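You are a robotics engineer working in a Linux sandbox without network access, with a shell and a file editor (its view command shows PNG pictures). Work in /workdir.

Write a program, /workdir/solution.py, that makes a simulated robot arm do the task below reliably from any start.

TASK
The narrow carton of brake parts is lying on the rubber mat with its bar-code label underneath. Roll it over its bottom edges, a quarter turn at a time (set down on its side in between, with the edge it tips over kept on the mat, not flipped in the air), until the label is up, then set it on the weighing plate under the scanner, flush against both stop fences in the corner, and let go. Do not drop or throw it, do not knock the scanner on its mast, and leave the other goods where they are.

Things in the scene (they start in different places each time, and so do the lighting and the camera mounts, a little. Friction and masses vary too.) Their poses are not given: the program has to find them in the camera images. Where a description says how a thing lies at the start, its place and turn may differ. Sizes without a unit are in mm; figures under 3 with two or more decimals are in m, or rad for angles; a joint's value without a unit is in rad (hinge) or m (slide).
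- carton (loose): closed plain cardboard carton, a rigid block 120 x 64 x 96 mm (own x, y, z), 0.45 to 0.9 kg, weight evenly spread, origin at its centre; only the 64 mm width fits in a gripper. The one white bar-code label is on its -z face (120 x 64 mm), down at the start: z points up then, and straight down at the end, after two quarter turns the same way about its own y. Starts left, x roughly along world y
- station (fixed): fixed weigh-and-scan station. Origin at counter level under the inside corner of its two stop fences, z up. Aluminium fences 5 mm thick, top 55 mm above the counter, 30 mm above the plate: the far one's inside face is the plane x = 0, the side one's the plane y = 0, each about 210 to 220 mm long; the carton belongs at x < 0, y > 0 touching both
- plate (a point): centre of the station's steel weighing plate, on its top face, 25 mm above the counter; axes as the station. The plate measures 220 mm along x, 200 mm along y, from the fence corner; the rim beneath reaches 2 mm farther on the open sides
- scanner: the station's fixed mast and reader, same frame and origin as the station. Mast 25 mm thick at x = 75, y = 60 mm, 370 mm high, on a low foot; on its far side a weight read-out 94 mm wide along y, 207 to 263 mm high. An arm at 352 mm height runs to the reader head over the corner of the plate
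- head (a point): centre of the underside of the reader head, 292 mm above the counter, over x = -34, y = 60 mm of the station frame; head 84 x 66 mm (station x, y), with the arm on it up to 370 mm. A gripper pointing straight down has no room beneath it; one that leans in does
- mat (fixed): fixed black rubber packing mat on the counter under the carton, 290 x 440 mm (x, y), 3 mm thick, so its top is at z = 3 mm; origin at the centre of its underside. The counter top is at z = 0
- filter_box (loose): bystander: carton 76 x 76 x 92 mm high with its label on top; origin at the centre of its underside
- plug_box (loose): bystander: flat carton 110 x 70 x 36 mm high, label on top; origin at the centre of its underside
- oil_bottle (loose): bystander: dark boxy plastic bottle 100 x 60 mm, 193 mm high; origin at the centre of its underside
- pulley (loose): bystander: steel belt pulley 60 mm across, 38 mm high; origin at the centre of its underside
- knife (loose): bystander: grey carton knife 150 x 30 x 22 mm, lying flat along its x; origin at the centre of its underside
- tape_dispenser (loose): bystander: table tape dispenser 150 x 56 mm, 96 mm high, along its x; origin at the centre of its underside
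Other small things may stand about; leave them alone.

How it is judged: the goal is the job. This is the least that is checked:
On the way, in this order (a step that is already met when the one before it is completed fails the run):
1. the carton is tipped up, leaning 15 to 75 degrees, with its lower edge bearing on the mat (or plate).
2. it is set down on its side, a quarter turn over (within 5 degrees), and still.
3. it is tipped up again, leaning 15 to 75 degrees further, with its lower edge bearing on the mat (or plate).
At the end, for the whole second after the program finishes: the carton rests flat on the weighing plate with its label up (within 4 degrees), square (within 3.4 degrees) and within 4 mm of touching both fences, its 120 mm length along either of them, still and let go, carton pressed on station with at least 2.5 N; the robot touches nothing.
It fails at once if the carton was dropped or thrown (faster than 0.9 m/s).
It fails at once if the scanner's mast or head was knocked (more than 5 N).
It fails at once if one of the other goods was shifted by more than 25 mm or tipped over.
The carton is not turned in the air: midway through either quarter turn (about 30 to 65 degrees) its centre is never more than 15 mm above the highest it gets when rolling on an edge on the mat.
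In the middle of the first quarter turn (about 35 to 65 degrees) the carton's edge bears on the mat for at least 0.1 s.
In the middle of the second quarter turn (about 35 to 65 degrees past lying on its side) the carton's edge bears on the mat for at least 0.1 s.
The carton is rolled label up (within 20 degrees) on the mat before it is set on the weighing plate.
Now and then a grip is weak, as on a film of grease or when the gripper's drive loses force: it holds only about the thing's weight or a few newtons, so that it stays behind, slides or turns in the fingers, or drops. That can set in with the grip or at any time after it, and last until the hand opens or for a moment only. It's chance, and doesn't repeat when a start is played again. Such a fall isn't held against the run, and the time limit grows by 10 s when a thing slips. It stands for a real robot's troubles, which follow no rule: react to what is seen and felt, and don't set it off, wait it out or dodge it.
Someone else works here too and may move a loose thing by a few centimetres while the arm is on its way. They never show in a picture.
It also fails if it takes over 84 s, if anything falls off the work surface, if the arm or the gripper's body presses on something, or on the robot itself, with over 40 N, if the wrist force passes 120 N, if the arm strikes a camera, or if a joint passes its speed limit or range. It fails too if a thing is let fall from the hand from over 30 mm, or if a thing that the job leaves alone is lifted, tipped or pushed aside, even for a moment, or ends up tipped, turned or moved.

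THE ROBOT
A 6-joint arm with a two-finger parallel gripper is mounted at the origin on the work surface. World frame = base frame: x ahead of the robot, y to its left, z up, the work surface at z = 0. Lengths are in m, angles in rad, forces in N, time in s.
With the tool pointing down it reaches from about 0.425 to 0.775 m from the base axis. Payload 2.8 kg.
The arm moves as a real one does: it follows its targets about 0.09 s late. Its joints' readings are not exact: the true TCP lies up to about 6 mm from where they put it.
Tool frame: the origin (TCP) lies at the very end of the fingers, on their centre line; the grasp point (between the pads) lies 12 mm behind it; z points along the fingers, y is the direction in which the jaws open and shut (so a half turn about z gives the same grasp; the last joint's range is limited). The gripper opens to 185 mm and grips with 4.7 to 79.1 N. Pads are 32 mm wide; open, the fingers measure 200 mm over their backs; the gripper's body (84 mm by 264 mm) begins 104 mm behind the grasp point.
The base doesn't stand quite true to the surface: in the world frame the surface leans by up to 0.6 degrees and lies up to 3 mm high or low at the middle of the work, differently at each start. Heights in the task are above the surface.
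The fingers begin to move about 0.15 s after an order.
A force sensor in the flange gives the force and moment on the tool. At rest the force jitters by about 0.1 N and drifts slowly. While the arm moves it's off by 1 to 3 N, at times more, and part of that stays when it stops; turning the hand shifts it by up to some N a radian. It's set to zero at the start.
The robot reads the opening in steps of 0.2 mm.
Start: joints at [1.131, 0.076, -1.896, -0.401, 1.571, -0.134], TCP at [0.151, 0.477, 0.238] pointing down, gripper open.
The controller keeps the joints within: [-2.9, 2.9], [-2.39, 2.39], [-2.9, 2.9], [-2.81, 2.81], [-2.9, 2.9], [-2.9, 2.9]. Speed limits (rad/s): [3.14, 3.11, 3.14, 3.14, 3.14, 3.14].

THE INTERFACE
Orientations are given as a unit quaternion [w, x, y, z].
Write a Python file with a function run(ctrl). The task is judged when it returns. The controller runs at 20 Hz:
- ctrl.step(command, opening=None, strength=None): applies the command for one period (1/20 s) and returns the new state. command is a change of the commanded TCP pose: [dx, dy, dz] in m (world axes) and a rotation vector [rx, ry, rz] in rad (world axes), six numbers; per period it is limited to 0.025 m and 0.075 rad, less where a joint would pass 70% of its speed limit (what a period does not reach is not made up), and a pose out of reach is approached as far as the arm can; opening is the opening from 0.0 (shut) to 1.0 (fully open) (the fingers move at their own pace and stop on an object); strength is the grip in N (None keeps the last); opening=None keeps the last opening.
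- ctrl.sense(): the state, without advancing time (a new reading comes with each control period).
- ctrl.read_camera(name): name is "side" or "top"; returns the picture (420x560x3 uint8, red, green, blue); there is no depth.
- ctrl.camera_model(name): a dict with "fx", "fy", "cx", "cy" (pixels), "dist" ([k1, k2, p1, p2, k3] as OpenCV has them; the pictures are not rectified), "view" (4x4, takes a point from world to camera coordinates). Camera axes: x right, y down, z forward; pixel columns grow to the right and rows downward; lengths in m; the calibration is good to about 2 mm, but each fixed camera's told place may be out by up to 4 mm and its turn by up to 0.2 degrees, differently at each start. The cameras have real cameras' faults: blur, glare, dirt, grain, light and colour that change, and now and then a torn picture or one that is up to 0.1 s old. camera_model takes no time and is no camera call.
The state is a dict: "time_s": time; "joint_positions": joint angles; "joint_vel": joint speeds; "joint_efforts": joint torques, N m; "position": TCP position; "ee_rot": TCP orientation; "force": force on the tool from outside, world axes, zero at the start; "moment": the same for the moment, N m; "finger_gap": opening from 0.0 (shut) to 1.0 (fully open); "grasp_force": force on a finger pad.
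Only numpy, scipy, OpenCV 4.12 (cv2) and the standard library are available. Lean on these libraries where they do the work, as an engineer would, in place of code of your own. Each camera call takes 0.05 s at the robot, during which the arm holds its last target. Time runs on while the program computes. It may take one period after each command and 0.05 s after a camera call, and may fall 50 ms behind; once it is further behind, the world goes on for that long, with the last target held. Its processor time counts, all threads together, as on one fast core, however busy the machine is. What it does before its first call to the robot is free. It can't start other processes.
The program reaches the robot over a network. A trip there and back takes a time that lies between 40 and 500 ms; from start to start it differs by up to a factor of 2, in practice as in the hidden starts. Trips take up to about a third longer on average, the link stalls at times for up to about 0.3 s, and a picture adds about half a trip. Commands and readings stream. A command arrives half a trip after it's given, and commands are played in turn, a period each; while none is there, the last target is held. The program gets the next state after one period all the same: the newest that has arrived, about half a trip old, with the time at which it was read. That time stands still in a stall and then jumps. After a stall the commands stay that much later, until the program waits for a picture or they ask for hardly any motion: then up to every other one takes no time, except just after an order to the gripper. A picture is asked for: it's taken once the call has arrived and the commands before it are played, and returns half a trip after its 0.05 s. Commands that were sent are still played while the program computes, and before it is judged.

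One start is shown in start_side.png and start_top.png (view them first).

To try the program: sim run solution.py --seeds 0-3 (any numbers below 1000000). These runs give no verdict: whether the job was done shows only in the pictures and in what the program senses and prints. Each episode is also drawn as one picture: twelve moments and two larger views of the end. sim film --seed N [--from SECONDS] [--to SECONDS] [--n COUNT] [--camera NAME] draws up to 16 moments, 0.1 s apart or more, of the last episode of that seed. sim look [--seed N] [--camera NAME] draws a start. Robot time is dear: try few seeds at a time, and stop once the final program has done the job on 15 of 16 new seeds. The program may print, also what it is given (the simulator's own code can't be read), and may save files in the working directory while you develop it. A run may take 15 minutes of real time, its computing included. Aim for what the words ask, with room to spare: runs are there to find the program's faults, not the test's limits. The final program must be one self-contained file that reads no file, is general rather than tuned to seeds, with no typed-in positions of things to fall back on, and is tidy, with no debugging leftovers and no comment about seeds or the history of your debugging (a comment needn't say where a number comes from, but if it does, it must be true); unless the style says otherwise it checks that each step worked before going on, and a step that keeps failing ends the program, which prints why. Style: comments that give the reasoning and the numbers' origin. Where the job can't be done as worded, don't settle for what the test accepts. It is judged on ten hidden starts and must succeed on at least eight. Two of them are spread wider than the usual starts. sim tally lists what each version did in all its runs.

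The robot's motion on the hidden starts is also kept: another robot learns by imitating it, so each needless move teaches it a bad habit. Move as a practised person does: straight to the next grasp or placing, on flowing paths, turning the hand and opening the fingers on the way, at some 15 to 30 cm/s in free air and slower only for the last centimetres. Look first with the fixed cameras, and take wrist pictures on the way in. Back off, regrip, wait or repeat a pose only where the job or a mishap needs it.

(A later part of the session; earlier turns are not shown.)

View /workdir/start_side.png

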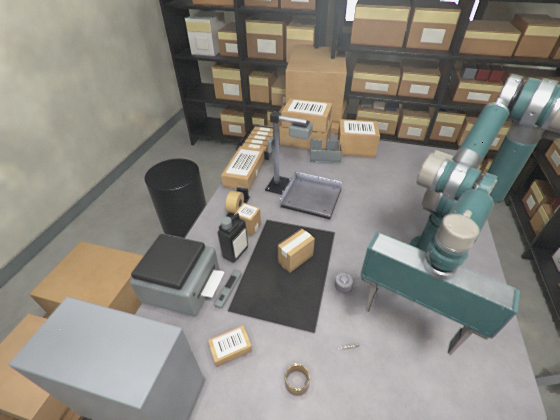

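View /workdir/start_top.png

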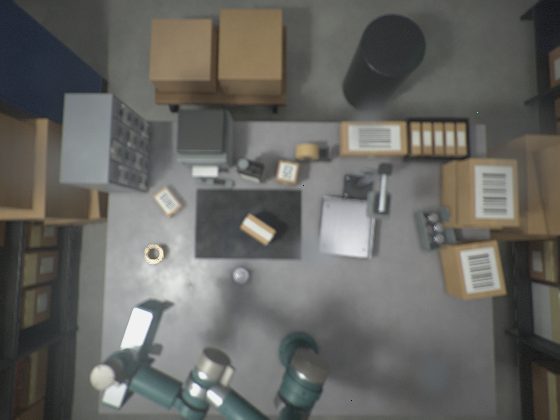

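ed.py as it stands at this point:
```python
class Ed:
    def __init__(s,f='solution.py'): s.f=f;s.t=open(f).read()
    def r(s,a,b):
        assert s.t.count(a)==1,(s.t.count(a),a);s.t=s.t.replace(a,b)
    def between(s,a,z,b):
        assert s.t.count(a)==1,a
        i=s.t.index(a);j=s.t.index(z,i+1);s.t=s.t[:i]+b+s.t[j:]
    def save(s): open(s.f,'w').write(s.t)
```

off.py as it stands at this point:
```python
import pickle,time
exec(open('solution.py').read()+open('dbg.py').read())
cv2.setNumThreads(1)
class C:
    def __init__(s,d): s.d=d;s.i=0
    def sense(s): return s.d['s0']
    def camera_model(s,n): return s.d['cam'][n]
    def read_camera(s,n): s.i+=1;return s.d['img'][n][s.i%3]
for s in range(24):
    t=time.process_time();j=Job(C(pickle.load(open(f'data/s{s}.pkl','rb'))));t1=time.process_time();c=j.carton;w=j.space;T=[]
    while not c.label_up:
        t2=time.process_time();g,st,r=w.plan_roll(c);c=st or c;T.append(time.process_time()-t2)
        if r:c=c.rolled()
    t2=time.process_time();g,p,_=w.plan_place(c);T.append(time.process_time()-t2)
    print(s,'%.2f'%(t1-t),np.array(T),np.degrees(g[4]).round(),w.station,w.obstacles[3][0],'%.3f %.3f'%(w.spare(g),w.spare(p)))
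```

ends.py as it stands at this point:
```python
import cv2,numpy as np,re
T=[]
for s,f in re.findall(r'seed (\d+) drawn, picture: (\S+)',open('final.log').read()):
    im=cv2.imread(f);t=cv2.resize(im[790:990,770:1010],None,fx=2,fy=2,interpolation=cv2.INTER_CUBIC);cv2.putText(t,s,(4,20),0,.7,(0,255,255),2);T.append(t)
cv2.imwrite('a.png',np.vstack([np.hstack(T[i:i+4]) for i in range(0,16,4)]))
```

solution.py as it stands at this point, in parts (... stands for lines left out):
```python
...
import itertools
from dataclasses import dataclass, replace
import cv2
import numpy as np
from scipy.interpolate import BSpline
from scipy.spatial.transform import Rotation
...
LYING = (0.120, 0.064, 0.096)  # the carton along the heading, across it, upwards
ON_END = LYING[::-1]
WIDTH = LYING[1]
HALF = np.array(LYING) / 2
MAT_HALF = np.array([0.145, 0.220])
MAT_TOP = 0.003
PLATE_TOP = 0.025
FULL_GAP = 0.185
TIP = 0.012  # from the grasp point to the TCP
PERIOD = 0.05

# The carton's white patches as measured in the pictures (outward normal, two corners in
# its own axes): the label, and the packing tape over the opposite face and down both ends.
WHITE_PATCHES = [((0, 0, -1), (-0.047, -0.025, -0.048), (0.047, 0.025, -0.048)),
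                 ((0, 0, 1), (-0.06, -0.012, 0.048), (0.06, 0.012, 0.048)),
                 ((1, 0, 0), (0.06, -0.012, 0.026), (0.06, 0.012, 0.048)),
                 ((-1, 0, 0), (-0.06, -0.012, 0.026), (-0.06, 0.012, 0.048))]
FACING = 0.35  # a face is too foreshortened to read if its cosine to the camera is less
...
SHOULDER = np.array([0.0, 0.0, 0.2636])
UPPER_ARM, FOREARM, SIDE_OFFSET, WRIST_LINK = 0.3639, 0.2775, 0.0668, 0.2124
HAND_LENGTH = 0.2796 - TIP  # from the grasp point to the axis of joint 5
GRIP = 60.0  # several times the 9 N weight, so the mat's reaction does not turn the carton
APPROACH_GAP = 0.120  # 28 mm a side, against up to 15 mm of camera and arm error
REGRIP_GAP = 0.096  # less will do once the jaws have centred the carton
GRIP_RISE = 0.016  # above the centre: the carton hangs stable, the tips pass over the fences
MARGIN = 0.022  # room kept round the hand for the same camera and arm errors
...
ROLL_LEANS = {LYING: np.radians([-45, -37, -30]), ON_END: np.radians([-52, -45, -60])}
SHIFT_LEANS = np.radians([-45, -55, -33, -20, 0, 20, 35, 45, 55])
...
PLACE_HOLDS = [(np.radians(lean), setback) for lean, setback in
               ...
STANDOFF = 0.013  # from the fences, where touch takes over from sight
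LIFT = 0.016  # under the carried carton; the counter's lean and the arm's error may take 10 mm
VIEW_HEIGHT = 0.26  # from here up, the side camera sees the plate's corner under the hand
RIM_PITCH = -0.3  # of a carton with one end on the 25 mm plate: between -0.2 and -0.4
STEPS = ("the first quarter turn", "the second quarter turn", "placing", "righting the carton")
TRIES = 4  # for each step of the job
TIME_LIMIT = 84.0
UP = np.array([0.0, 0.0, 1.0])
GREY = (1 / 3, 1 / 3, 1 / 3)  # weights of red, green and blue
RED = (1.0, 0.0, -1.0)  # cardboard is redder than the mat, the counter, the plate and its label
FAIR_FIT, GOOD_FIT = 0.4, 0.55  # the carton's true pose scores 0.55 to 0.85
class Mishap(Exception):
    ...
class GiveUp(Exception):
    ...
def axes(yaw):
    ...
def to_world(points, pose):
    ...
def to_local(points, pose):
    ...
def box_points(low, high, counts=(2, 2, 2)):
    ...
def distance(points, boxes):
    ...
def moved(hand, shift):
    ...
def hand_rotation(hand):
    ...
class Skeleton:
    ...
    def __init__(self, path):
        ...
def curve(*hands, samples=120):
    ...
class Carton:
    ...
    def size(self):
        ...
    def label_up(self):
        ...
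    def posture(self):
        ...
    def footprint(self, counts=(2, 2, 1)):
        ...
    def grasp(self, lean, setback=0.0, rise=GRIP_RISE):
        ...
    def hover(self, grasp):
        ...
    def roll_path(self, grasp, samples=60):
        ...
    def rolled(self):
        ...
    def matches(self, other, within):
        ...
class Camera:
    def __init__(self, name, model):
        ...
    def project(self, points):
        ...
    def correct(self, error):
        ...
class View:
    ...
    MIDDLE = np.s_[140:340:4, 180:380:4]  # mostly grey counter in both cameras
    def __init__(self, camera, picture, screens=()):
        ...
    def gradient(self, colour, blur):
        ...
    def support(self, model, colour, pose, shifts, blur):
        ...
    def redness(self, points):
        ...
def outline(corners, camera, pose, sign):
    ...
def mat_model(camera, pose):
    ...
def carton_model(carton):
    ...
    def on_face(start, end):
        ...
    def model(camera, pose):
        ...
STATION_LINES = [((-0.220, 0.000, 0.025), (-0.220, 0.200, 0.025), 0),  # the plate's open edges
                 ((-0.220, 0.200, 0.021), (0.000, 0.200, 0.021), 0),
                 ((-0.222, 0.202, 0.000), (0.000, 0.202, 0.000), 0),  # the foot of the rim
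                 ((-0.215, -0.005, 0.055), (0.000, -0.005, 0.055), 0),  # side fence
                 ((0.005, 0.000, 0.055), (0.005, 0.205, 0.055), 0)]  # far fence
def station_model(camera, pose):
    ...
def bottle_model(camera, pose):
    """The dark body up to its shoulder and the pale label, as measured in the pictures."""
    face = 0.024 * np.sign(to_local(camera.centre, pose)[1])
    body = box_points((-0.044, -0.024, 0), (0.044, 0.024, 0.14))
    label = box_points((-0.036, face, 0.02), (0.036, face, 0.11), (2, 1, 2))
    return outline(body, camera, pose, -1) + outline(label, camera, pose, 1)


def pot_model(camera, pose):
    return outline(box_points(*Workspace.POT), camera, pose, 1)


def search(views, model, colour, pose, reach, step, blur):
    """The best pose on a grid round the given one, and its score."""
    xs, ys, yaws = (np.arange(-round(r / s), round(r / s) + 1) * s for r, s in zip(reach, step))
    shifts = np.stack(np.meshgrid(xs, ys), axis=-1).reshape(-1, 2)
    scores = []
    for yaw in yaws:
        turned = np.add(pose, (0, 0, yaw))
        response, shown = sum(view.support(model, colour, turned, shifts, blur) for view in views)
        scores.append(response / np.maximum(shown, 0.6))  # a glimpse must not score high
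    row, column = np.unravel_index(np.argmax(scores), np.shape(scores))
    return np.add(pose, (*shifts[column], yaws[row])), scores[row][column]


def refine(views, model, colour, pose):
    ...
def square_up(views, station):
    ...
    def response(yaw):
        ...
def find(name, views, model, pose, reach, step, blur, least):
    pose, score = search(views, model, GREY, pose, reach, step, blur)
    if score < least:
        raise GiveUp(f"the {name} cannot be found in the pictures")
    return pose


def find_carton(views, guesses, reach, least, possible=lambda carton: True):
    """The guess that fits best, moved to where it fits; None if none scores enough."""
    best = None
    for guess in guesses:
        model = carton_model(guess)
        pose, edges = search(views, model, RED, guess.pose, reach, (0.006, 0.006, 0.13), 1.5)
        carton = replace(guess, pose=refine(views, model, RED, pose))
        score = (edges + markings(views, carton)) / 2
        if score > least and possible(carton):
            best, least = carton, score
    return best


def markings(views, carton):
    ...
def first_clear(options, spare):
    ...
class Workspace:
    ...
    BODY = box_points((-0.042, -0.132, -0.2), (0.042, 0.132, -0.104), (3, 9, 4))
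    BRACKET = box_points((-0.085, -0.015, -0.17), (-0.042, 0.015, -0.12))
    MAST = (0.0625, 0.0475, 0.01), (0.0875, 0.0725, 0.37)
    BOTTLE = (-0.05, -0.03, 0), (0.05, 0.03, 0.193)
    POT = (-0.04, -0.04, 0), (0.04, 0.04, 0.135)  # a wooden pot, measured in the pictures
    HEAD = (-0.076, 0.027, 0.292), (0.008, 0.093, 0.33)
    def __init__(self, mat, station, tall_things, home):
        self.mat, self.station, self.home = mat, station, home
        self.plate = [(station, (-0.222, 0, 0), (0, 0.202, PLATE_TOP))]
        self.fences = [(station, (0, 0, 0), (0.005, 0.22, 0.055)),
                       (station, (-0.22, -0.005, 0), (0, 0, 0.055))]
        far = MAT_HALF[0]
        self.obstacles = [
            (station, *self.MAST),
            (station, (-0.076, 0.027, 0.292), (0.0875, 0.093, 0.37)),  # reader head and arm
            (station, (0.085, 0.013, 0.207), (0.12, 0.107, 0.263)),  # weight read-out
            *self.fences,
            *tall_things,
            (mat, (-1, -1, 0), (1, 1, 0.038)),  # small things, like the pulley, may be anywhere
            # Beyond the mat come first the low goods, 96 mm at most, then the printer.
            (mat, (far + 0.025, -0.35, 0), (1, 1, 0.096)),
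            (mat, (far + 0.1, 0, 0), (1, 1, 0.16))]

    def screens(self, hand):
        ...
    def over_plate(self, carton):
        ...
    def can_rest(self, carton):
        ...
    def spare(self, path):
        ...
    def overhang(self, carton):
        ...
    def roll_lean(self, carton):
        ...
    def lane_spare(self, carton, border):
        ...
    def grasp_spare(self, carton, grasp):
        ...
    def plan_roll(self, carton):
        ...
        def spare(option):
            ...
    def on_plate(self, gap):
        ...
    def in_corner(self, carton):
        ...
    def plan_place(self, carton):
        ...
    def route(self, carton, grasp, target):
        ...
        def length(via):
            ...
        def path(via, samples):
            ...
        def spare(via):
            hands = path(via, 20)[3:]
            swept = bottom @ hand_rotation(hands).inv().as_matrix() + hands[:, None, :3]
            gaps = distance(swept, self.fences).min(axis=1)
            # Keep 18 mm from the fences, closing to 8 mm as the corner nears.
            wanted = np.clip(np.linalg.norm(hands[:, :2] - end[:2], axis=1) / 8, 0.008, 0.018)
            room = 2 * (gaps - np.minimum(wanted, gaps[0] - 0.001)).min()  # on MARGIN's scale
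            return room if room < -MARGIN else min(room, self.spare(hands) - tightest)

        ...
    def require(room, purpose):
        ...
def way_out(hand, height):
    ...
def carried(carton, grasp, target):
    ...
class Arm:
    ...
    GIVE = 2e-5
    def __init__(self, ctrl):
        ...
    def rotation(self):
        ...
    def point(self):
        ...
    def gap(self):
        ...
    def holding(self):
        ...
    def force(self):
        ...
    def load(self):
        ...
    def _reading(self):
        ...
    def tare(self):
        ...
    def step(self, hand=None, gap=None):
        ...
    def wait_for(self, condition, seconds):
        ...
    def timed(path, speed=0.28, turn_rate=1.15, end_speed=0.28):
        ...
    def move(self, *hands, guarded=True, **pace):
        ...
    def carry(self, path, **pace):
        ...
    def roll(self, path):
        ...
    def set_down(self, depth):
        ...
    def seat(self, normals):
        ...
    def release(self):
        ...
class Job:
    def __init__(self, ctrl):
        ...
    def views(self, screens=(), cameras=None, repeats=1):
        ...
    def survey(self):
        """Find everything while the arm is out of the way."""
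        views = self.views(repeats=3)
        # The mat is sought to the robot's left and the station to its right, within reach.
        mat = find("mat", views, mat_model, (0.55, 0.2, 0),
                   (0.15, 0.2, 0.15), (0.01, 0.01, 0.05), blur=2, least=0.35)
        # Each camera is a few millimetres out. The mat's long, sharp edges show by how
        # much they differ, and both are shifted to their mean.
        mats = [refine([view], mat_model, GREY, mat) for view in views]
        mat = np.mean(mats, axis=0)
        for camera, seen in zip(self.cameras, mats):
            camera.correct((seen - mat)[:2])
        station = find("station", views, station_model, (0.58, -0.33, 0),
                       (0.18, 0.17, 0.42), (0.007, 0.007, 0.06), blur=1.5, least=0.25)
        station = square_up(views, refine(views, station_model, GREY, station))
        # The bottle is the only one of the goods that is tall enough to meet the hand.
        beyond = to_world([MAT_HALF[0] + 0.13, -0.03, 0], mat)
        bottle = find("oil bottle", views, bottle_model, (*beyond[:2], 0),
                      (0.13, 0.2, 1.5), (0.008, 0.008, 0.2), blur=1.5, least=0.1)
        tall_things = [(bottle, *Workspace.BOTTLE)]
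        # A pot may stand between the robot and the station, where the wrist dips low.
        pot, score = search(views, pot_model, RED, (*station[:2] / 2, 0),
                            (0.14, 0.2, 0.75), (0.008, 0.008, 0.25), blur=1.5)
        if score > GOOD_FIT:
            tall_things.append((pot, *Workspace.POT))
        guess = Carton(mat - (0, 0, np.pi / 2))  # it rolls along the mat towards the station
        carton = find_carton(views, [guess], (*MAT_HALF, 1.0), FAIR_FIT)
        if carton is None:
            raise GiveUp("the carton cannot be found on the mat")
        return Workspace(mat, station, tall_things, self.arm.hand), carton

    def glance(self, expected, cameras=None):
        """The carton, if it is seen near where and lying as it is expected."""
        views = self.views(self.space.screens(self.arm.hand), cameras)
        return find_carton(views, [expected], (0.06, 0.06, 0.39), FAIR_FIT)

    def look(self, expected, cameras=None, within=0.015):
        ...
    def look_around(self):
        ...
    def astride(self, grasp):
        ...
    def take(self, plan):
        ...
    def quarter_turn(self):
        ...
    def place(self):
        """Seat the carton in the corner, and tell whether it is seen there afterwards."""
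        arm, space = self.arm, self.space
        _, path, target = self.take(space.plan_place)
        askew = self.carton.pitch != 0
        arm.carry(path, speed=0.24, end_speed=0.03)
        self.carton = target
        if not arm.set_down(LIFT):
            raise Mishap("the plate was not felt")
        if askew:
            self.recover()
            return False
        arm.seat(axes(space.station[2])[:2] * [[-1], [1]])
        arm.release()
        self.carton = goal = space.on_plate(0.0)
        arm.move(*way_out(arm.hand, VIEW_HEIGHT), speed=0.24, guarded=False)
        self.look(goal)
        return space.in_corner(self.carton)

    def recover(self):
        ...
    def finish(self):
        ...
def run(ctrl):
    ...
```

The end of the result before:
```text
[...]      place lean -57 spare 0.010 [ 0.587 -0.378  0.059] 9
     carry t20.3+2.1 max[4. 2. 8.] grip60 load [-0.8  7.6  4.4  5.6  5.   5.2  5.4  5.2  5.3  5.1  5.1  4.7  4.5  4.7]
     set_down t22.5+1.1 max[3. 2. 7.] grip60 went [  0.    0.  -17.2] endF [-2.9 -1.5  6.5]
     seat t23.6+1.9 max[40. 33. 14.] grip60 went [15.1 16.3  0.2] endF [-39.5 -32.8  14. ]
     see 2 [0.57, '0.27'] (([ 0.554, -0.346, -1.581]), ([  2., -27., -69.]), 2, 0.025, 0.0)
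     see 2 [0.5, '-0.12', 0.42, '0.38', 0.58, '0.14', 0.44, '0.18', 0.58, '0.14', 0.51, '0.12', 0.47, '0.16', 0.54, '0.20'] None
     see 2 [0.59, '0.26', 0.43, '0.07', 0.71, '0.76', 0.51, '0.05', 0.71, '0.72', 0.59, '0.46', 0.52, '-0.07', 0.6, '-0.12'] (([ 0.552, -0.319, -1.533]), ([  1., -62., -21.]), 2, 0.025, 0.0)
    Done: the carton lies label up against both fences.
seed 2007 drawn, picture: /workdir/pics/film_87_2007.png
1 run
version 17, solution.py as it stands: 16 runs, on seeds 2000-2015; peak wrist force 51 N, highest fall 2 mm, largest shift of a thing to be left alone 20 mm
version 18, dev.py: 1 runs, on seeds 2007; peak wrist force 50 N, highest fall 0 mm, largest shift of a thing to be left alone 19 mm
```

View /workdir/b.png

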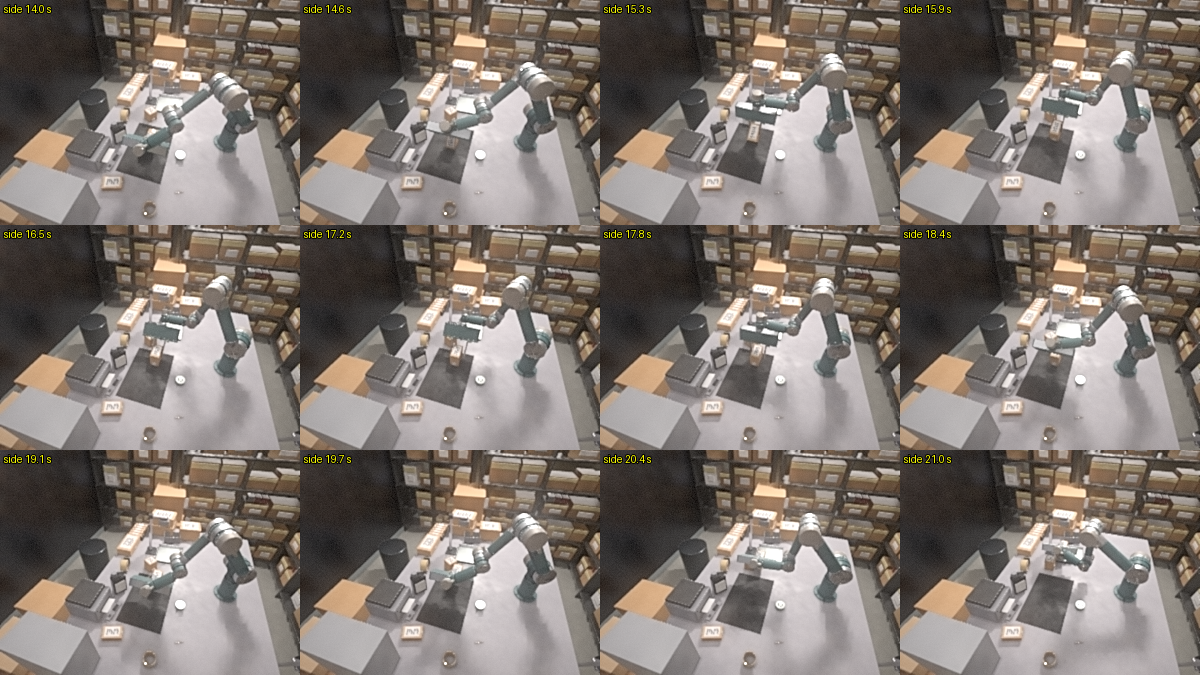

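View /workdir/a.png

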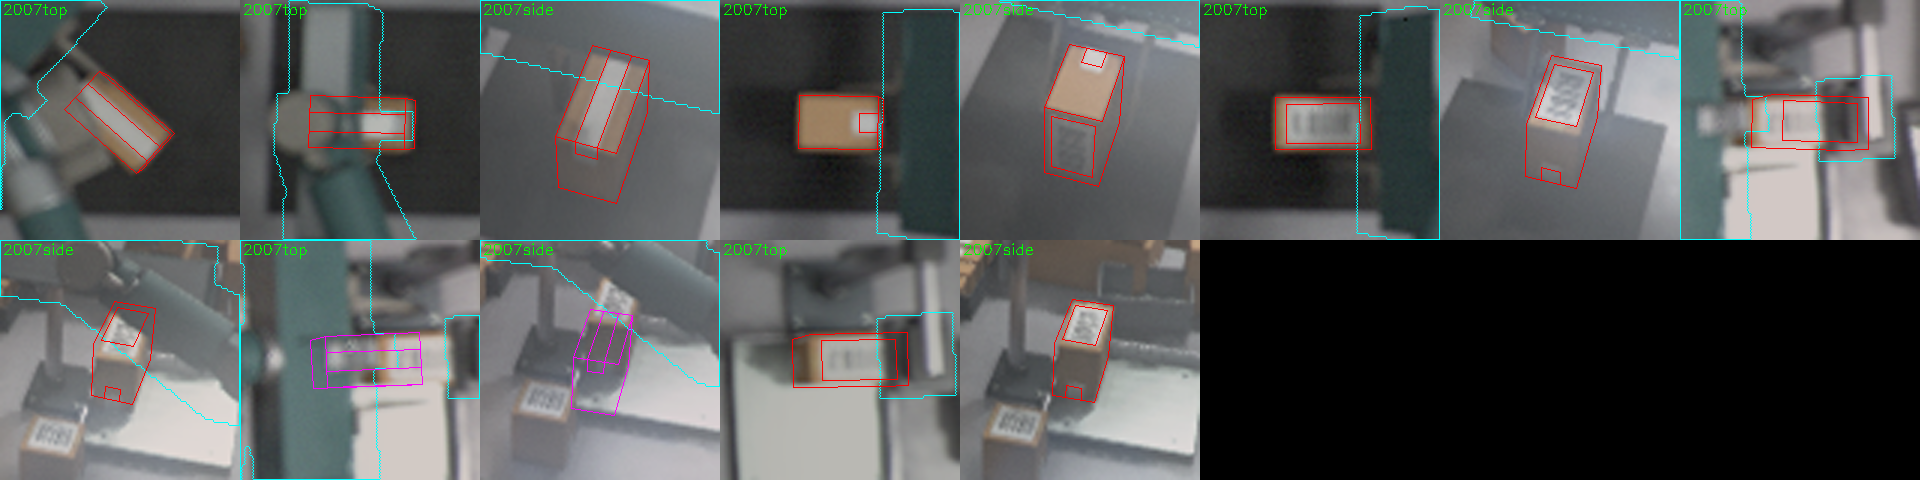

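```bash
cd /workdir; python3 - <<'E'
from ed import Ed
e=Ed()
e.between("def pot_model","def search(","")
e.r("def find_carton(",'''def find_if_there(views, seen_as, pose, reach):
    """The pose of a brown thing shaped like the box `seen_as`, or None if there is none."""
    corners = box_points(*seen_as)
    pose, score = search(views, lambda camera, pose: outline(corners, camera, pose, 1), RED,
                         pose, reach, (0.008, 0.008, 0.25), blur=1.5)
    return pose if score > FAIR_FIT else None


def find_carton(''')
e.between("        # A pot may stand","        guess = Carton(mat",'''        # A pot may stand between the robot and the station, where the wrist dips low, and
        # the filter box or the tape dispenser between the mat and the station.
        gap = to_world([0.06, -MAT_HALF[1] - 0.11, 0], mat)
        for seen_as, solid, centre, reach in (
                (Workspace.POT, Workspace.POT, station / 2, (0.14, 0.2, 0.75)),
                (Workspace.FILTER_BOX, Workspace.FILTER_BOX, gap, (0.18, 0.11, 0.75)),
                (Workspace.TAPE_ROLL, Workspace.DISPENSER, gap, (0.2, 0.11, 1.5))):
            pose = find_if_there(views, seen_as, (*centre[:2], 0), reach)
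            if pose is not None and distance(pose * [1, 1, 0], tall_things) > 0.02:
                tall_things.append((pose, *solid))
''')
e.r("    HEAD = (",'''    FILTER_BOX = (-0.038, -0.038, 0), (0.038, 0.038, 0.092)
    # The dispenser is found by its roll, which may be at either of its ends.
    TAPE_ROLL = (-0.034, -0.028, 0.025), (0.034, 0.028, 0.088)
    DISPENSER = (-0.11, -0.045, 0), (0.11, 0.045, 0.096)
    HEAD = (''')
e.r("        # The bottle is the only one of the goods that is tall enough to meet the hand.","        # Of the goods beyond the mat, only the bottle is too tall for the hand to pass over.")
e.r("        self.mat, self.station, self.home = mat, station, home","        self.mat, self.station, self.tall_things, self.home = mat, station, tall_things, home")
e.r("            return room if room < -MARGIN else","            room = min(room, distance(swept, self.tall_things).min() - MARGIN - FINGER)\n            return room if room < -MARGIN else")
e.r("TIP = 0.012","FINGER = 0.0075  # thickness\nTIP = 0.012")
e.r("def glance(self, expected, cameras=None):","def glance(self, expected, cameras=None, reach=(0.06, 0.06, 0.39)):")
e.r("[expected], (0.06, 0.06, 0.39), ","[expected], reach, ")
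e.r('''        self.look(goal)
        return space.in_corner(self.carton)''','''        # Touch has shown that it is flush; sight need only show that it has stayed there.
        seen = self.glance(goal, reach=(0.006, 0.006, 0))
        if seen and space.in_corner(seen):
            return True
        self.look_around()
        return space.in_corner(self.carton)''')
e.save()
e=Ed('off.py');e.r("for s in range(24):","def load(s):\n    if s<24: return pickle.load(open(f'data/s{s}.pkl','rb'))\n    d=pickle.load(open(f'data/run{s}.pkl','rb'));return dict(cam=d['cam'],s0=d['I'][0][2],img={n:[i[1] for i in d['I'] if i[0]==n][:3] for n in d['cam']})\nfor s in [*range(24),30,31,32,33,1008,1011,2007]:");e.r("C(pickle.load(open(f'data/s{s}.pkl','rb')))","C(load(s))")
e.r("w.station,w.obstacles[3][0],","[(*np.round(t[0][:2],2).tolist(),t[2][2]) for t in w.tall_things[1:]],");e.save()
e=Ed('mc.txt');e.r("*int(st[0]>.56)","*int(st[0]>.56)+[((r.uniform(.56,.7),r.uniform(-.11,-.06),r.uniform(0,1.5)),*Workspace.FILTER_BOX)]*int(st[1]<-.36)");e.save()
E
export OMP_NUM_THREADS=1; python3 off.py | sed 's/array//g; s/ ((\[.*//' | grep -v -E "plan lean|place lean" | paste - -; python3 - < mc.txt
```

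```text
 see 2 [0.66, 0.47, 0.38, 0.13, 0.22, 0.29, 0.8, '0.85']	0 2.23 [0.024 0.017 0.07 ] -57.0 [] 0.028 0.008
 see 2 [0.7, 0.48, 0.34, 0.15, 0.17, 0.34, 0.84, '0.81']	1 2.14 [0.473 0.016 0.072] -57.0 [] 0.028 0.010
 see 2 [0.7, 0.46, 0.3, 0.84, 0.16, 0.45, 0.76, '0.86']	2 2.12 [0.078 0.015 0.095] -45.0 [(0.27, -0.1, 0.135), (0.78, -0.0, 0.096)] 0.029 0.007
 see 2 [0.68, 0.46, 0.31, 0.86, 0.28, 0.66, 0.73, '0.80']	3 1.94 [0.707 0.031 0.188] -52.0 [(0.26, -0.1, 0.135), (0.78, -0.01, 0.096)] 0.017 0.010
 see 2 [0.7, 0.48, 0.28, 0.17, 0.22, 0.28, 0.68, '0.73']	4 2.00 [0.023 0.009 0.032] -57.0 [] 0.028 0.010
 see 2 [0.71, 0.48, 0.37, 0.28, 0.21, 0.3, 0.7, '0.53']	5 1.95 [0.024 0.019 0.112] -57.0 [] 0.028 0.008
 see 2 [0.67, 0.48, 0.35, 0.15, 0.23, 0.23, 0.73, '0.84']	6 2.06 [0.021 0.013 0.113] -57.0 [] 0.028 0.010
 see 2 [0.7, 0.52, 0.39, 0.21, 0.25, 0.35, 0.81, '0.83']	7 2.20 [0.487 0.014 0.064] -57.0 [] 0.016 0.005
 see 2 [0.7, 0.52, 0.37, 0.24, 0.2, 0.31, 0.83, '0.80']	8 2.18 [0.28  0.016 0.111] -57.0 [] 0.016 0.010
 see 2 [0.63, 0.46, 0.34, 0.84, 0.12, 0.43, 0.64, '0.76']	9 1.98 [0.517 0.016 0.178] -52.0 [(0.27, -0.1, 0.135), (0.78, -0.0, 0.096)] 0.038 0.003
 see 2 [0.67, 0.46, 0.29, 0.86, 0.17, 0.54, 0.83, '0.88']	10 2.17 [0.086 0.017 0.326] -52.0 [(0.26, -0.1, 0.135), (0.77, -0.02, 0.096)] 0.016 -0.001
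 see 2 [0.64, 0.35, 0.36, 0.16, 0.14, 0.3, 0.67, '0.66']	11 2.33 [0.431 0.023 0.018 0.07 ] -57.0 [] 0.011 0.008
 see 2 [0.73, 0.56, 0.32, 0.2, 0.18, 0.54, 0.82, '0.86']	12 2.21 [0.32  0.017 0.064] -57.0 [(0.78, -0.02, 0.096)] 0.028 0.008
 see 2 [0.73, 0.51, 0.41, 0.18, 0.15, 0.24, 0.76, '0.84']	13 1.73 [0.381 0.016 0.143] -57.0 [] 0.025 0.010
 see 2 [0.63, 0.45, 0.35, 0.84, 0.13, 0.29, 0.76, '0.85']	14 2.23 [0.077 0.019 0.098] -52.0 [(0.26, -0.1, 0.135)] 0.016 0.012
 see 2 [0.67, 0.51, 0.3, 0.17, 0.14, 0.22, 0.83, '0.83']	15 2.14 [0.612 0.022 0.016 0.074] -57.0 [] 0.013 -0.001
 see 2 [0.73, 0.55, 0.27, 0.1, 0.21, 0.25, 0.76, '0.81']	16 2.33 [0.385 0.017 0.066] -57.0 [] 0.028 0.010
 see 2 [0.72, 0.47, 0.4, 0.16, 0.3, 0.71, 0.76, '0.84']	17 2.07 [0.012 0.008 0.042] -57.0 [(0.77, -0.05, 0.096)] 0.028 0.010
 see 2 [0.73, 0.5, 0.28, 0.15, 0.13, 0.32, 0.79, '0.89']	18 1.47 [0.058 0.011 0.05 ] -57.0 [] 0.028 0.010
 see 2 [0.69, 0.52, 0.34, 0.16, 0.21, 0.63, 0.81, '0.85']	19 1.91 [0.565 0.02  0.037] -57.0 [(0.78, -0.01, 0.096)] 0.028 0.010
 see 2 [0.67, 0.49, 0.36, 0.23, 0.26, 0.31, 0.79, '0.82']	20 1.64 [0.39  0.008 0.077] -57.0 [] 0.016 0.010
 see 2 [0.71, 0.5, 0.43, 0.13, 0.16, 0.26, 0.74, '0.83']	21 2.04 [0.114 0.015 0.063] -57.0 [] 0.028 0.010
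 see 2 [0.63, 0.5, 0.36, 0.9, 0.25, 0.32, 0.78, '0.82']	22 2.25 [0.116 0.018 0.07 ] -57.0 [(0.26, -0.1, 0.135)] 0.028 0.008
 see 2 [0.69, 0.48, 0.33, 0.87, 0.16, 0.33, 0.83, '0.86']	23 1.89 [0.514 0.014 0.16 ] -57.0 [(0.26, -0.11, 0.135)] 0.016 0.001
 see 2 [0.69, 0.55, 0.29, 0.19, 0.31, 0.39, 0.81, '0.74']	30 2.18 [0.469 0.024 0.016 0.123] -57.0 [] 0.016 0.010
 see 2 [0.7, 0.51, 0.28, 0.2, 0.25, 0.32, 0.69, '0.73']	31 2.25 [0.361 0.011 0.061] -57.0 [] 0.011 0.001
 see 2 [0.72, 0.48, 0.36, 0.29, 0.25, 0.7, 0.79, '0.83']	32 2.00 [0.267 0.017 0.118] -57.0 [(0.77, -0.0, 0.096)] 0.028 0.010
 see 2 [0.66, 0.44, 0.32, 0.21, 0.17, 0.56, 0.85, '0.75']	33 2.21 [0.049 0.02  0.173] -57.0 [(0.77, -0.01, 0.096)] 0.028 0.002
 see 2 [0.69, 0.54, 0.41, 0.2, 0.57, 0.52, 0.84, '0.83']	1008 1.94 [0.421 0.02  0.014 0.112] -57.0 [(0.75, -0.09, 0.092)] 0.028 0.010
 see 2 [0.69, 0.54, 0.31, 0.1, 0.16, 0.25, 0.77, '0.83']	1011 2.03 [0.116 0.016 0.064] -57.0 [] 0.028 0.008
 see 2 [0.7, 0.55, 0.38, 0.28, 0.76, 0.71, 0.82, '0.41']	2007 2.20 [0.897 0.018 0.166] -57.0 [(0.59, -0.09, 0.092), (0.77, -0.01, 0.096)] 0.028 0.010
tight srr-57 -0.008 0.007689911985425148 0.012999999999999986 [ 0.664 -0.246 -0.252] [ 0.433  0.141 -1.592]
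tight srr-57 -0.008 0.006457132447703594 0.012999999999999953 [ 0.618 -0.244  0.039] [ 0.523  0.096 -1.586]
tight srr-52 -0.008 0.009530635486041932 0.012999999999999954 [ 0.573 -0.27   0.079] [ 0.508  0.065 -1.546]
tight srr-57 -0.008 0.006522989427942768 0.012999999999999968 [ 0.614 -0.273 -0.132] [ 0.475  0.071 -1.567]
srrX there is no room to carry the carton into the station [ 0.673 -0.367  0.117] [0.743 0.224 1.289] [ 0.488  0.132 -1.351]
tight srr-45T -0.012 -0.009299047326702559 0.009937314256269451 [ 0.471 -0.272  0.246] [ 0.491  0.095 -1.63 ]
srrX there is no room to carry the carton into the station [ 0.676 -0.403  0.128] [0.744 0.211 0.82 ] [ 0.56   0.248 -2.204]
tight srr-45 -0.007 0.008990902540681855 0.012999999999999937 [ 0.629 -0.355  0.15 ] [ 0.517  0.072 -1.547]
tight srr-57 -0.007 0.008418295787854933 0.012999999999999894 [ 0.627 -0.311 -0.035] [ 0.453  0.095 -1.571]
tight srr-57 -0.008 0.008418295787854933 0.012999999999999961 [ 0.627 -0.291 -0.085] [ 0.432  0.11  -1.568]
tight rr-52 -0.007 0.00949026154639837 0.012999999999999973 [ 0.617 -0.298  0.065] [ 0.494  0.121 -1.53 ]
tight srr-52T 0.008 -0.005880236006264042 0.012999999999999939 [ 0.68  -0.373  0.152] [ 0.461  0.1   -1.565]
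tight srr-57 -0.008 0.008418295787854933 0.01299999999999998 [ 0.657 -0.274  0.06 ] [ 0.469  0.072 -1.565]
rrX there is no room to carry the carton into the station [ 0.666 -0.385 -0.249] [0.745 0.214 1.365] [ 0.449  0.346 -1.38 ]
tight srr-57 -0.008 0.008418295787854961 0.012999999999999992 [ 0.599 -0.282 -0.048] [ 0.433  0.119 -1.561]
tight srr-57 -0.008 0.008418295787854906 0.012999999999999958 [ 0.612 -0.257 -0.043] [ 0.498  0.095 -1.562]
tight srr-57 0.009 -0.006827924088484481 0.012999999999999972 [ 0.62  -0.401 -0.134] [ 0.493  0.072 -1.579]
tight srr-57 -0.007 0.0032243204226146405 0.012999999999999933 [ 0.533 -0.419  0.087] [ 0.52   0.092 -1.557]
tight srr-57 -0.008 0.008418295787854933 0.012999999999999916 [ 0.679 -0.304 -0.187] [ 0.476  0.07  -1.577]
Counter({'srr-57': 132, 'srr-52': 50, 'srr-45': 34, 'srr-38': 22, 'srr-52T': 16, 'srr-45T': 13, 'rr-57': 12, 'ssrr-57': 5, 'ssrr-45': 3, 'rr-38': 2, 'srrX': 2, 'rr-52': 2, 'rr-45': 2, 'srr-38T': 1, 'rr-45T': 1, 'rsr-57': 1, 'srsr-45T': 1, 'rrX': 1})
```

```bash
cd /workdir; python3 - <<'E'
from solution import *
np.set_printoptions(precision=3,suppress=True,linewidth=200)
for st in((.627,-.311,-.035),(.612,-.257,-.043)):
  w=Workspace(np.array([.515,.211,0]),np.array(st),[],None)
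  for hold in PLACE_HOLDS:
    h=w.on_plate(0).grasp(*hold);P=curve(h,*way_out(h,VIEW_HEIGHT),samples=60);R=hand_rotation(P).as_matrix().swapaxes(1,2)
    print(round(w.spare(P),3),*[np.array([distance(B@R+P[:,None,:3],[o]).min() for o in w.obstacles[:3]]) for B in(w.BODY,w.BRACKET)])
E
cat mc.txt | tail -n 8 | cut -c1-400
```

```text
-0.007 [0.052 0.084 0.029] [0.09  0.055 0.102]
0.002 [0.056 0.085 0.029] [0.09  0.053 0.102]
0.006 [0.058 0.085 0.028] [0.089 0.048 0.102]
0.003 [0.057 0.082 0.025] [0.086 0.042 0.102]
-0.002 [0.053 0.077 0.02 ] [0.084 0.035 0.102]
-0.008 [0.052 0.084 0.029] [0.09  0.055 0.102]
0.002 [0.056 0.085 0.029] [0.09  0.053 0.102]
0.006 [0.058 0.085 0.028] [0.089 0.048 0.102]
0.003 [0.057 0.082 0.025] [0.086 0.042 0.102]
-0.002 [0.053 0.077 0.02 ] [0.084 0.035 0.102]
            c.pose=c.pose+r.normal(0,[.003,.003,.015])
            if len(k)>8:break
        import time;t=time.time();g,P,T=w.plan_place(c);k+='%.0f'%np.degrees(g[4])+'T'*(time.time()-t>.3);sb=np.hypot(*(g[:2]-c.pose[:2]));J=Job.__new__(Job);J.arm=Arm.__new__(Arm);J.arm.hand=h=carried(c,g,w.on_plate(0));o=w.spare(curve(h,*way_out(h,VIEW_HEIGHT),samples=10))
        f=min(distance(Carton(np.r_[h[:2]+sb*axes(h[3])[0,:2],h[3]],floor=h[2]-.064).footprint((13,7,1)),w.fences+w.plate).min() for h in P)
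        if w.spare(P)<-.005 or f<.006 or o<-.006:print('tight',k,round(o,3),w.spare(P),f,st,c.pose)
    except GiveUp as x: k+='X';print(k,x,st,b,p)
    C[k]+=1
print(C)
```

```bash
cd /workdir; awk 'length>100{print NR": "length}' solution.py; sim run solution.py --seeds 2007 | sed 's/(forces smoothed.*limit)//'; sim tally | tail -n 1; sim run solution.py --seeds 3000-3015 | sed 's/(forces smoothed.*limit)//' | grep -v "printed:" > final.log; grep -v drawn final.log; python3 ends.py; sim tally | tail -n 1
```

View /workdir/a.png

```text
seed 2007: ran (35.54 s, 2.83 s of it while the program computed)
  peaks : {'wrist_N': 83.43, 'joint_speed': 0.47}; upsets: ['carton was moved 34 mm at 3.1 s']
  printed:
    Done: the carton lies label up against both fences.
seed 2007 drawn, picture: /workdir/pics/film_88_2007.png
1 run
version 19, solution.py as it stands: 1 runs, on seeds 2007; peak wrist force 83 N, highest fall 0 mm, largest shift of a thing to be left alone 0 mm
seed 3000: ran (28.62 s, 0.65 s of it while the program computed)
  peaks : {'wrist_N': 50.99, 'joint_speed': 0.48}; upsets: ['carton was moved 17 mm at 2.1 s']
    During the first quarter turn, the carton jammed while rolling.
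    Done: the carton lies label up against both fences.
seed 3001: ran (24.17 s, 0.39 s of it while the program computed)
  peaks : {'wrist_N': 39.43, 'joint_speed': 0.48}
    Done: the carton lies label up against both fences.
seed 3002: ran (26.8 s, 0.71 s of it while the program computed)
  peaks : {'wrist_N': 48.05, 'joint_speed': 0.49}
    Done: the carton lies label up against both fences.
seed 3003: ran (24.35 s, 0.55 s of it while the program computed)
  peaks : {'wrist_N': 35.14, 'joint_speed': 0.47}
    Done: the carton lies label up against both fences.
seed 3004: ran (24.67 s, 0.45 s of it while the program computed)
  peaks : {'wrist_N': 26.7, 'joint_speed': 0.46}
    Done: the carton lies label up against both fences.
seed 3005: ran (25.09 s, 0.47 s of it while the program computed)
  peaks : {'wrist_N': 58.18, 'joint_speed': 0.47}; upsets: ['carton was moved 35 mm at 2.5 s']
    Done: the carton lies label up against both fences.
seed 3006: ran (24.77 s, 0.54 s of it while the program computed)
  peaks : {'wrist_N': 34.05, 'joint_speed': 0.47}; upsets: ['carton was moved 27 mm at 2.5 s']
    Done: the carton lies label up against both fences.
seed 3007: ran (30.12 s, 0.38 s of it while the program computed)
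  peaks : {'wrist_N': 31.23, 'joint_speed': 0.47}; upsets: ['carton was moved 22 mm at 2.1 s']
    During the first quarter turn, the carton slipped out of the fingers.
    Done: the carton lies label up against both fences.
seed 3008: ran (22.31 s, 0.26 s of it while the program computed)
  peaks : {'wrist_N': 50.64, 'joint_speed': 0.47}; upsets: ['carton was moved 26 mm at 1.8 s']
    Done: the carton lies label up against both fences.
seed 3009: ran (25.48 s, 0.57 s of it while the program computed)
  peaks : {'wrist_N': 71.2, 'joint_speed': 0.46}; upsets: ['carton was moved 21 mm at 2.3 s']
    Done: the carton lies label up against both fences.
seed 3010: ran (24.44 s, 0.4 s of it while the program computed)
  peaks : {'wrist_N': 67.26, 'joint_speed': 0.46}; upsets: ['carton was moved 18 mm at 2.1 s']
    Done: the carton lies label up against both fences.
seed 3011: ran (25.82 s, 0.88 s of it while the program computed)
  peaks : {'wrist_N': 42.66, 'joint_speed': 0.47}; upsets: ['carton was moved 27 mm at 2.4 s']
    Done: the carton lies label up against both fences.
seed 3012: ran (24.74 s, 0.64 s of it while the program computed)
  peaks : {'wrist_N': 50.05, 'joint_speed': 0.47}
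    Done: the carton lies label up against both fences.
seed 3013: ran (28.25 s, 0.77 s of it while the program computed)
  peaks : {'wrist_N': 33.83, 'joint_speed': 0.47}
    Done: the carton lies label up against both fences.
seed 3014: ran (26.72 s, 0.83 s of it while the program computed)
  peaks : {'wrist_N': 38.1, 'joint_speed': 0.47}; upsets: ['carton was moved 22 mm at 2.6 s']
    Done: the carton lies label up against both fences.
seed 3015: ran (22.99 s, 0.53 s of it while the program computed)
  peaks : {'wrist_N': 26.18, 'joint_speed': 0.48}; upsets: ['carton was moved 17 mm at 2.0 s']
    Done: the carton lies label up against both fences.
16 run
version 19, solution.py as it stands: 17 runs, on seeds 2007,3000-3015; peak wrist force 83 N, highest fall 0 mm, largest shift of a thing to be left alone 0 mm
```

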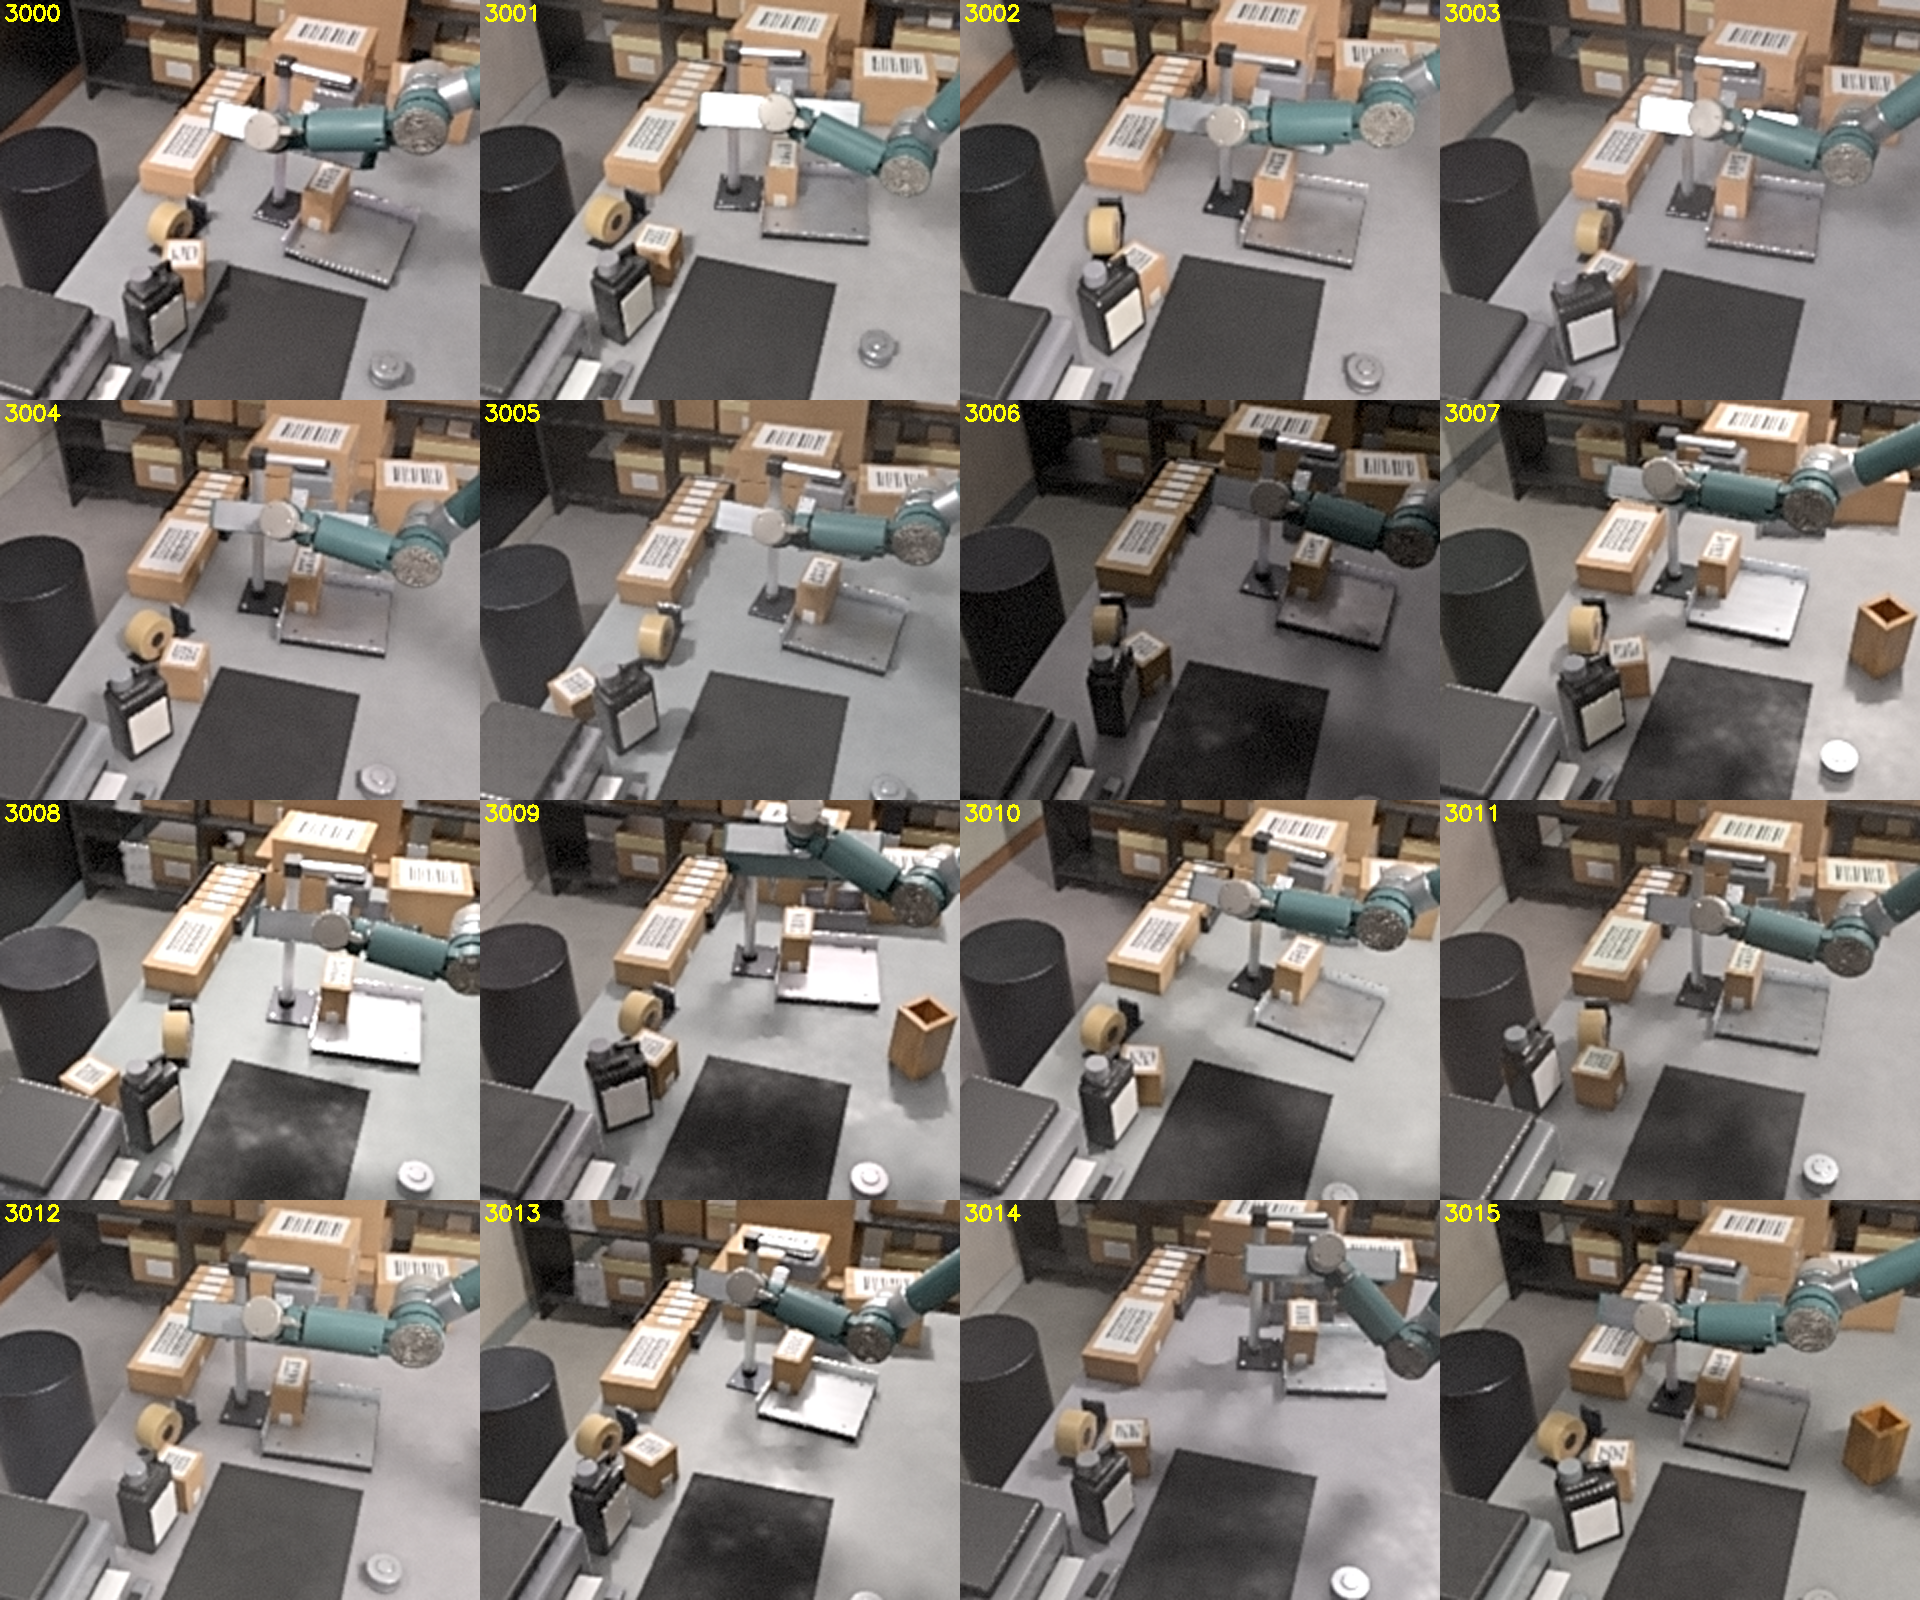

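```bash
cd /workdir; for s in 3000 3007; do sim film --seed $s --from 4.5 --to 19.5 --n 16 --camera top; done | tee f.log; python3 - <<'E'
import cv2,re,numpy as np
R=[]
for f in re.findall(r'picture: (\S+)',open('f.log').read()):
    im=cv2.imread(f);h,w=im.shape[0]//4,im.shape[1]//4
    T=[cv2.resize(im[i*h+80:i*h+160,j*w+85:j*w+180],None,fx=2.6,fy=2.6,interpolation=cv2.INTER_CUBIC) for i in range(4) for j in range(4)]
    R+=[np.hstack(T[:8]),np.hstack(T[8:])]
cv2.imwrite('b.png',np.vstack(R))
E
grep -n -i -E "seed|open\(|pickle|XX" solution.py; wc -l solution.py
```

View /workdir/b.png

```text
picture: /workdir/pics/part_2_3000.png
picture: /workdir/pics/part_3_3007.png
1085 solution.py
```

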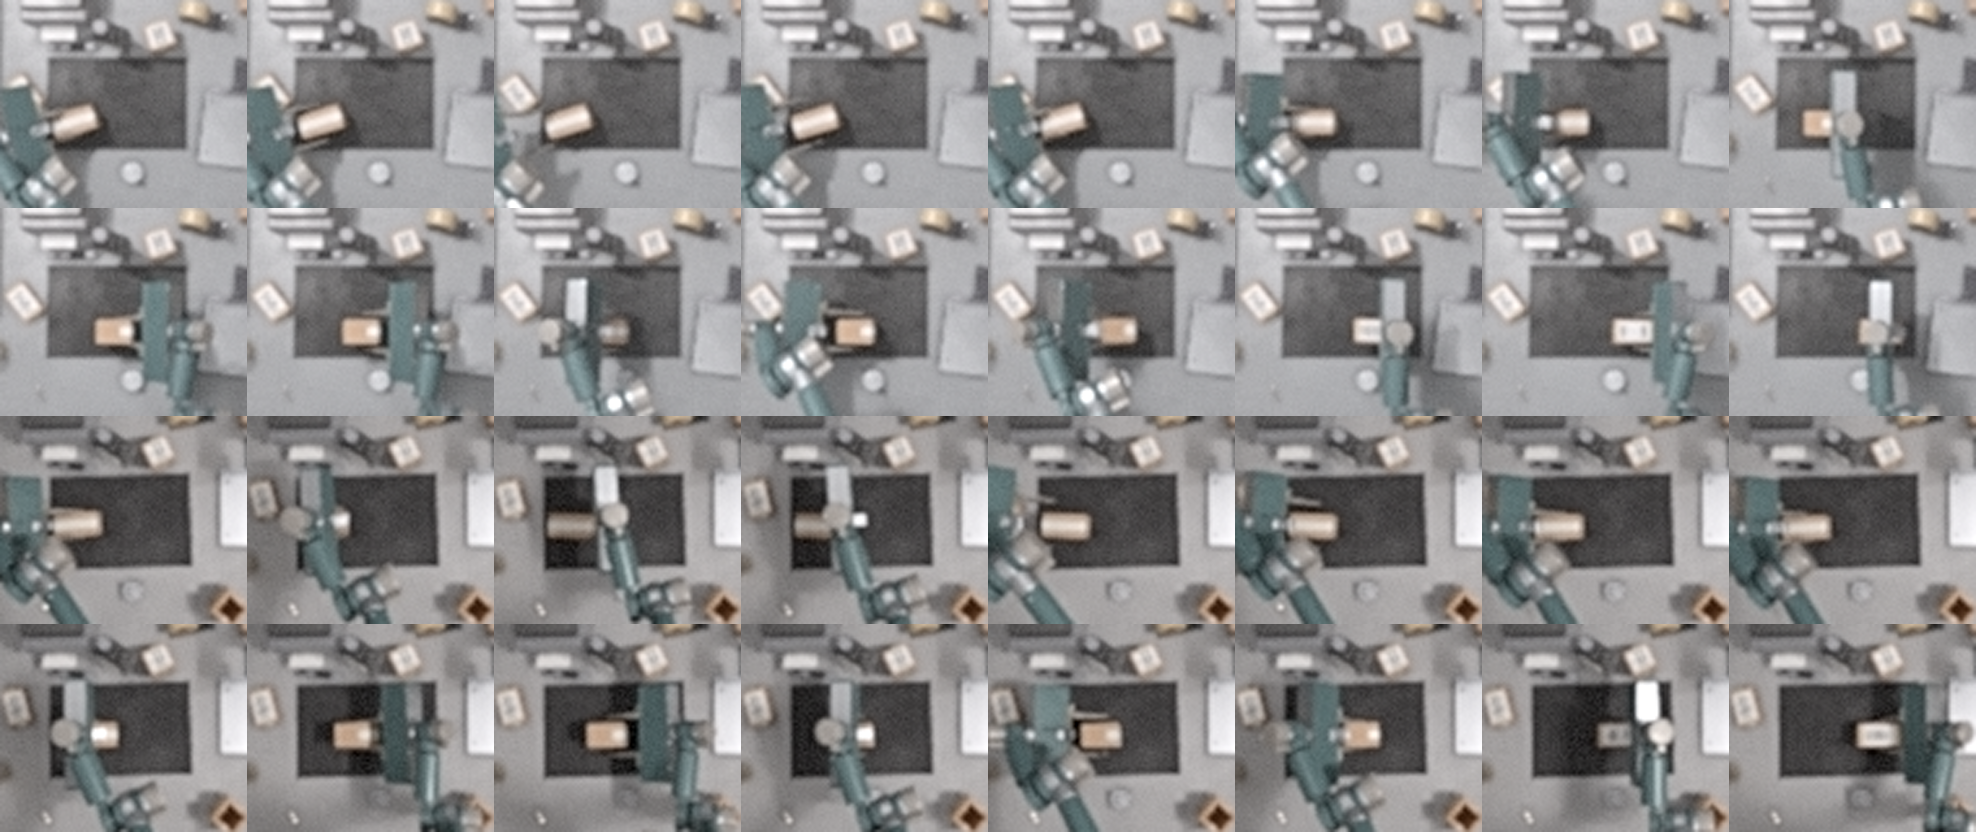

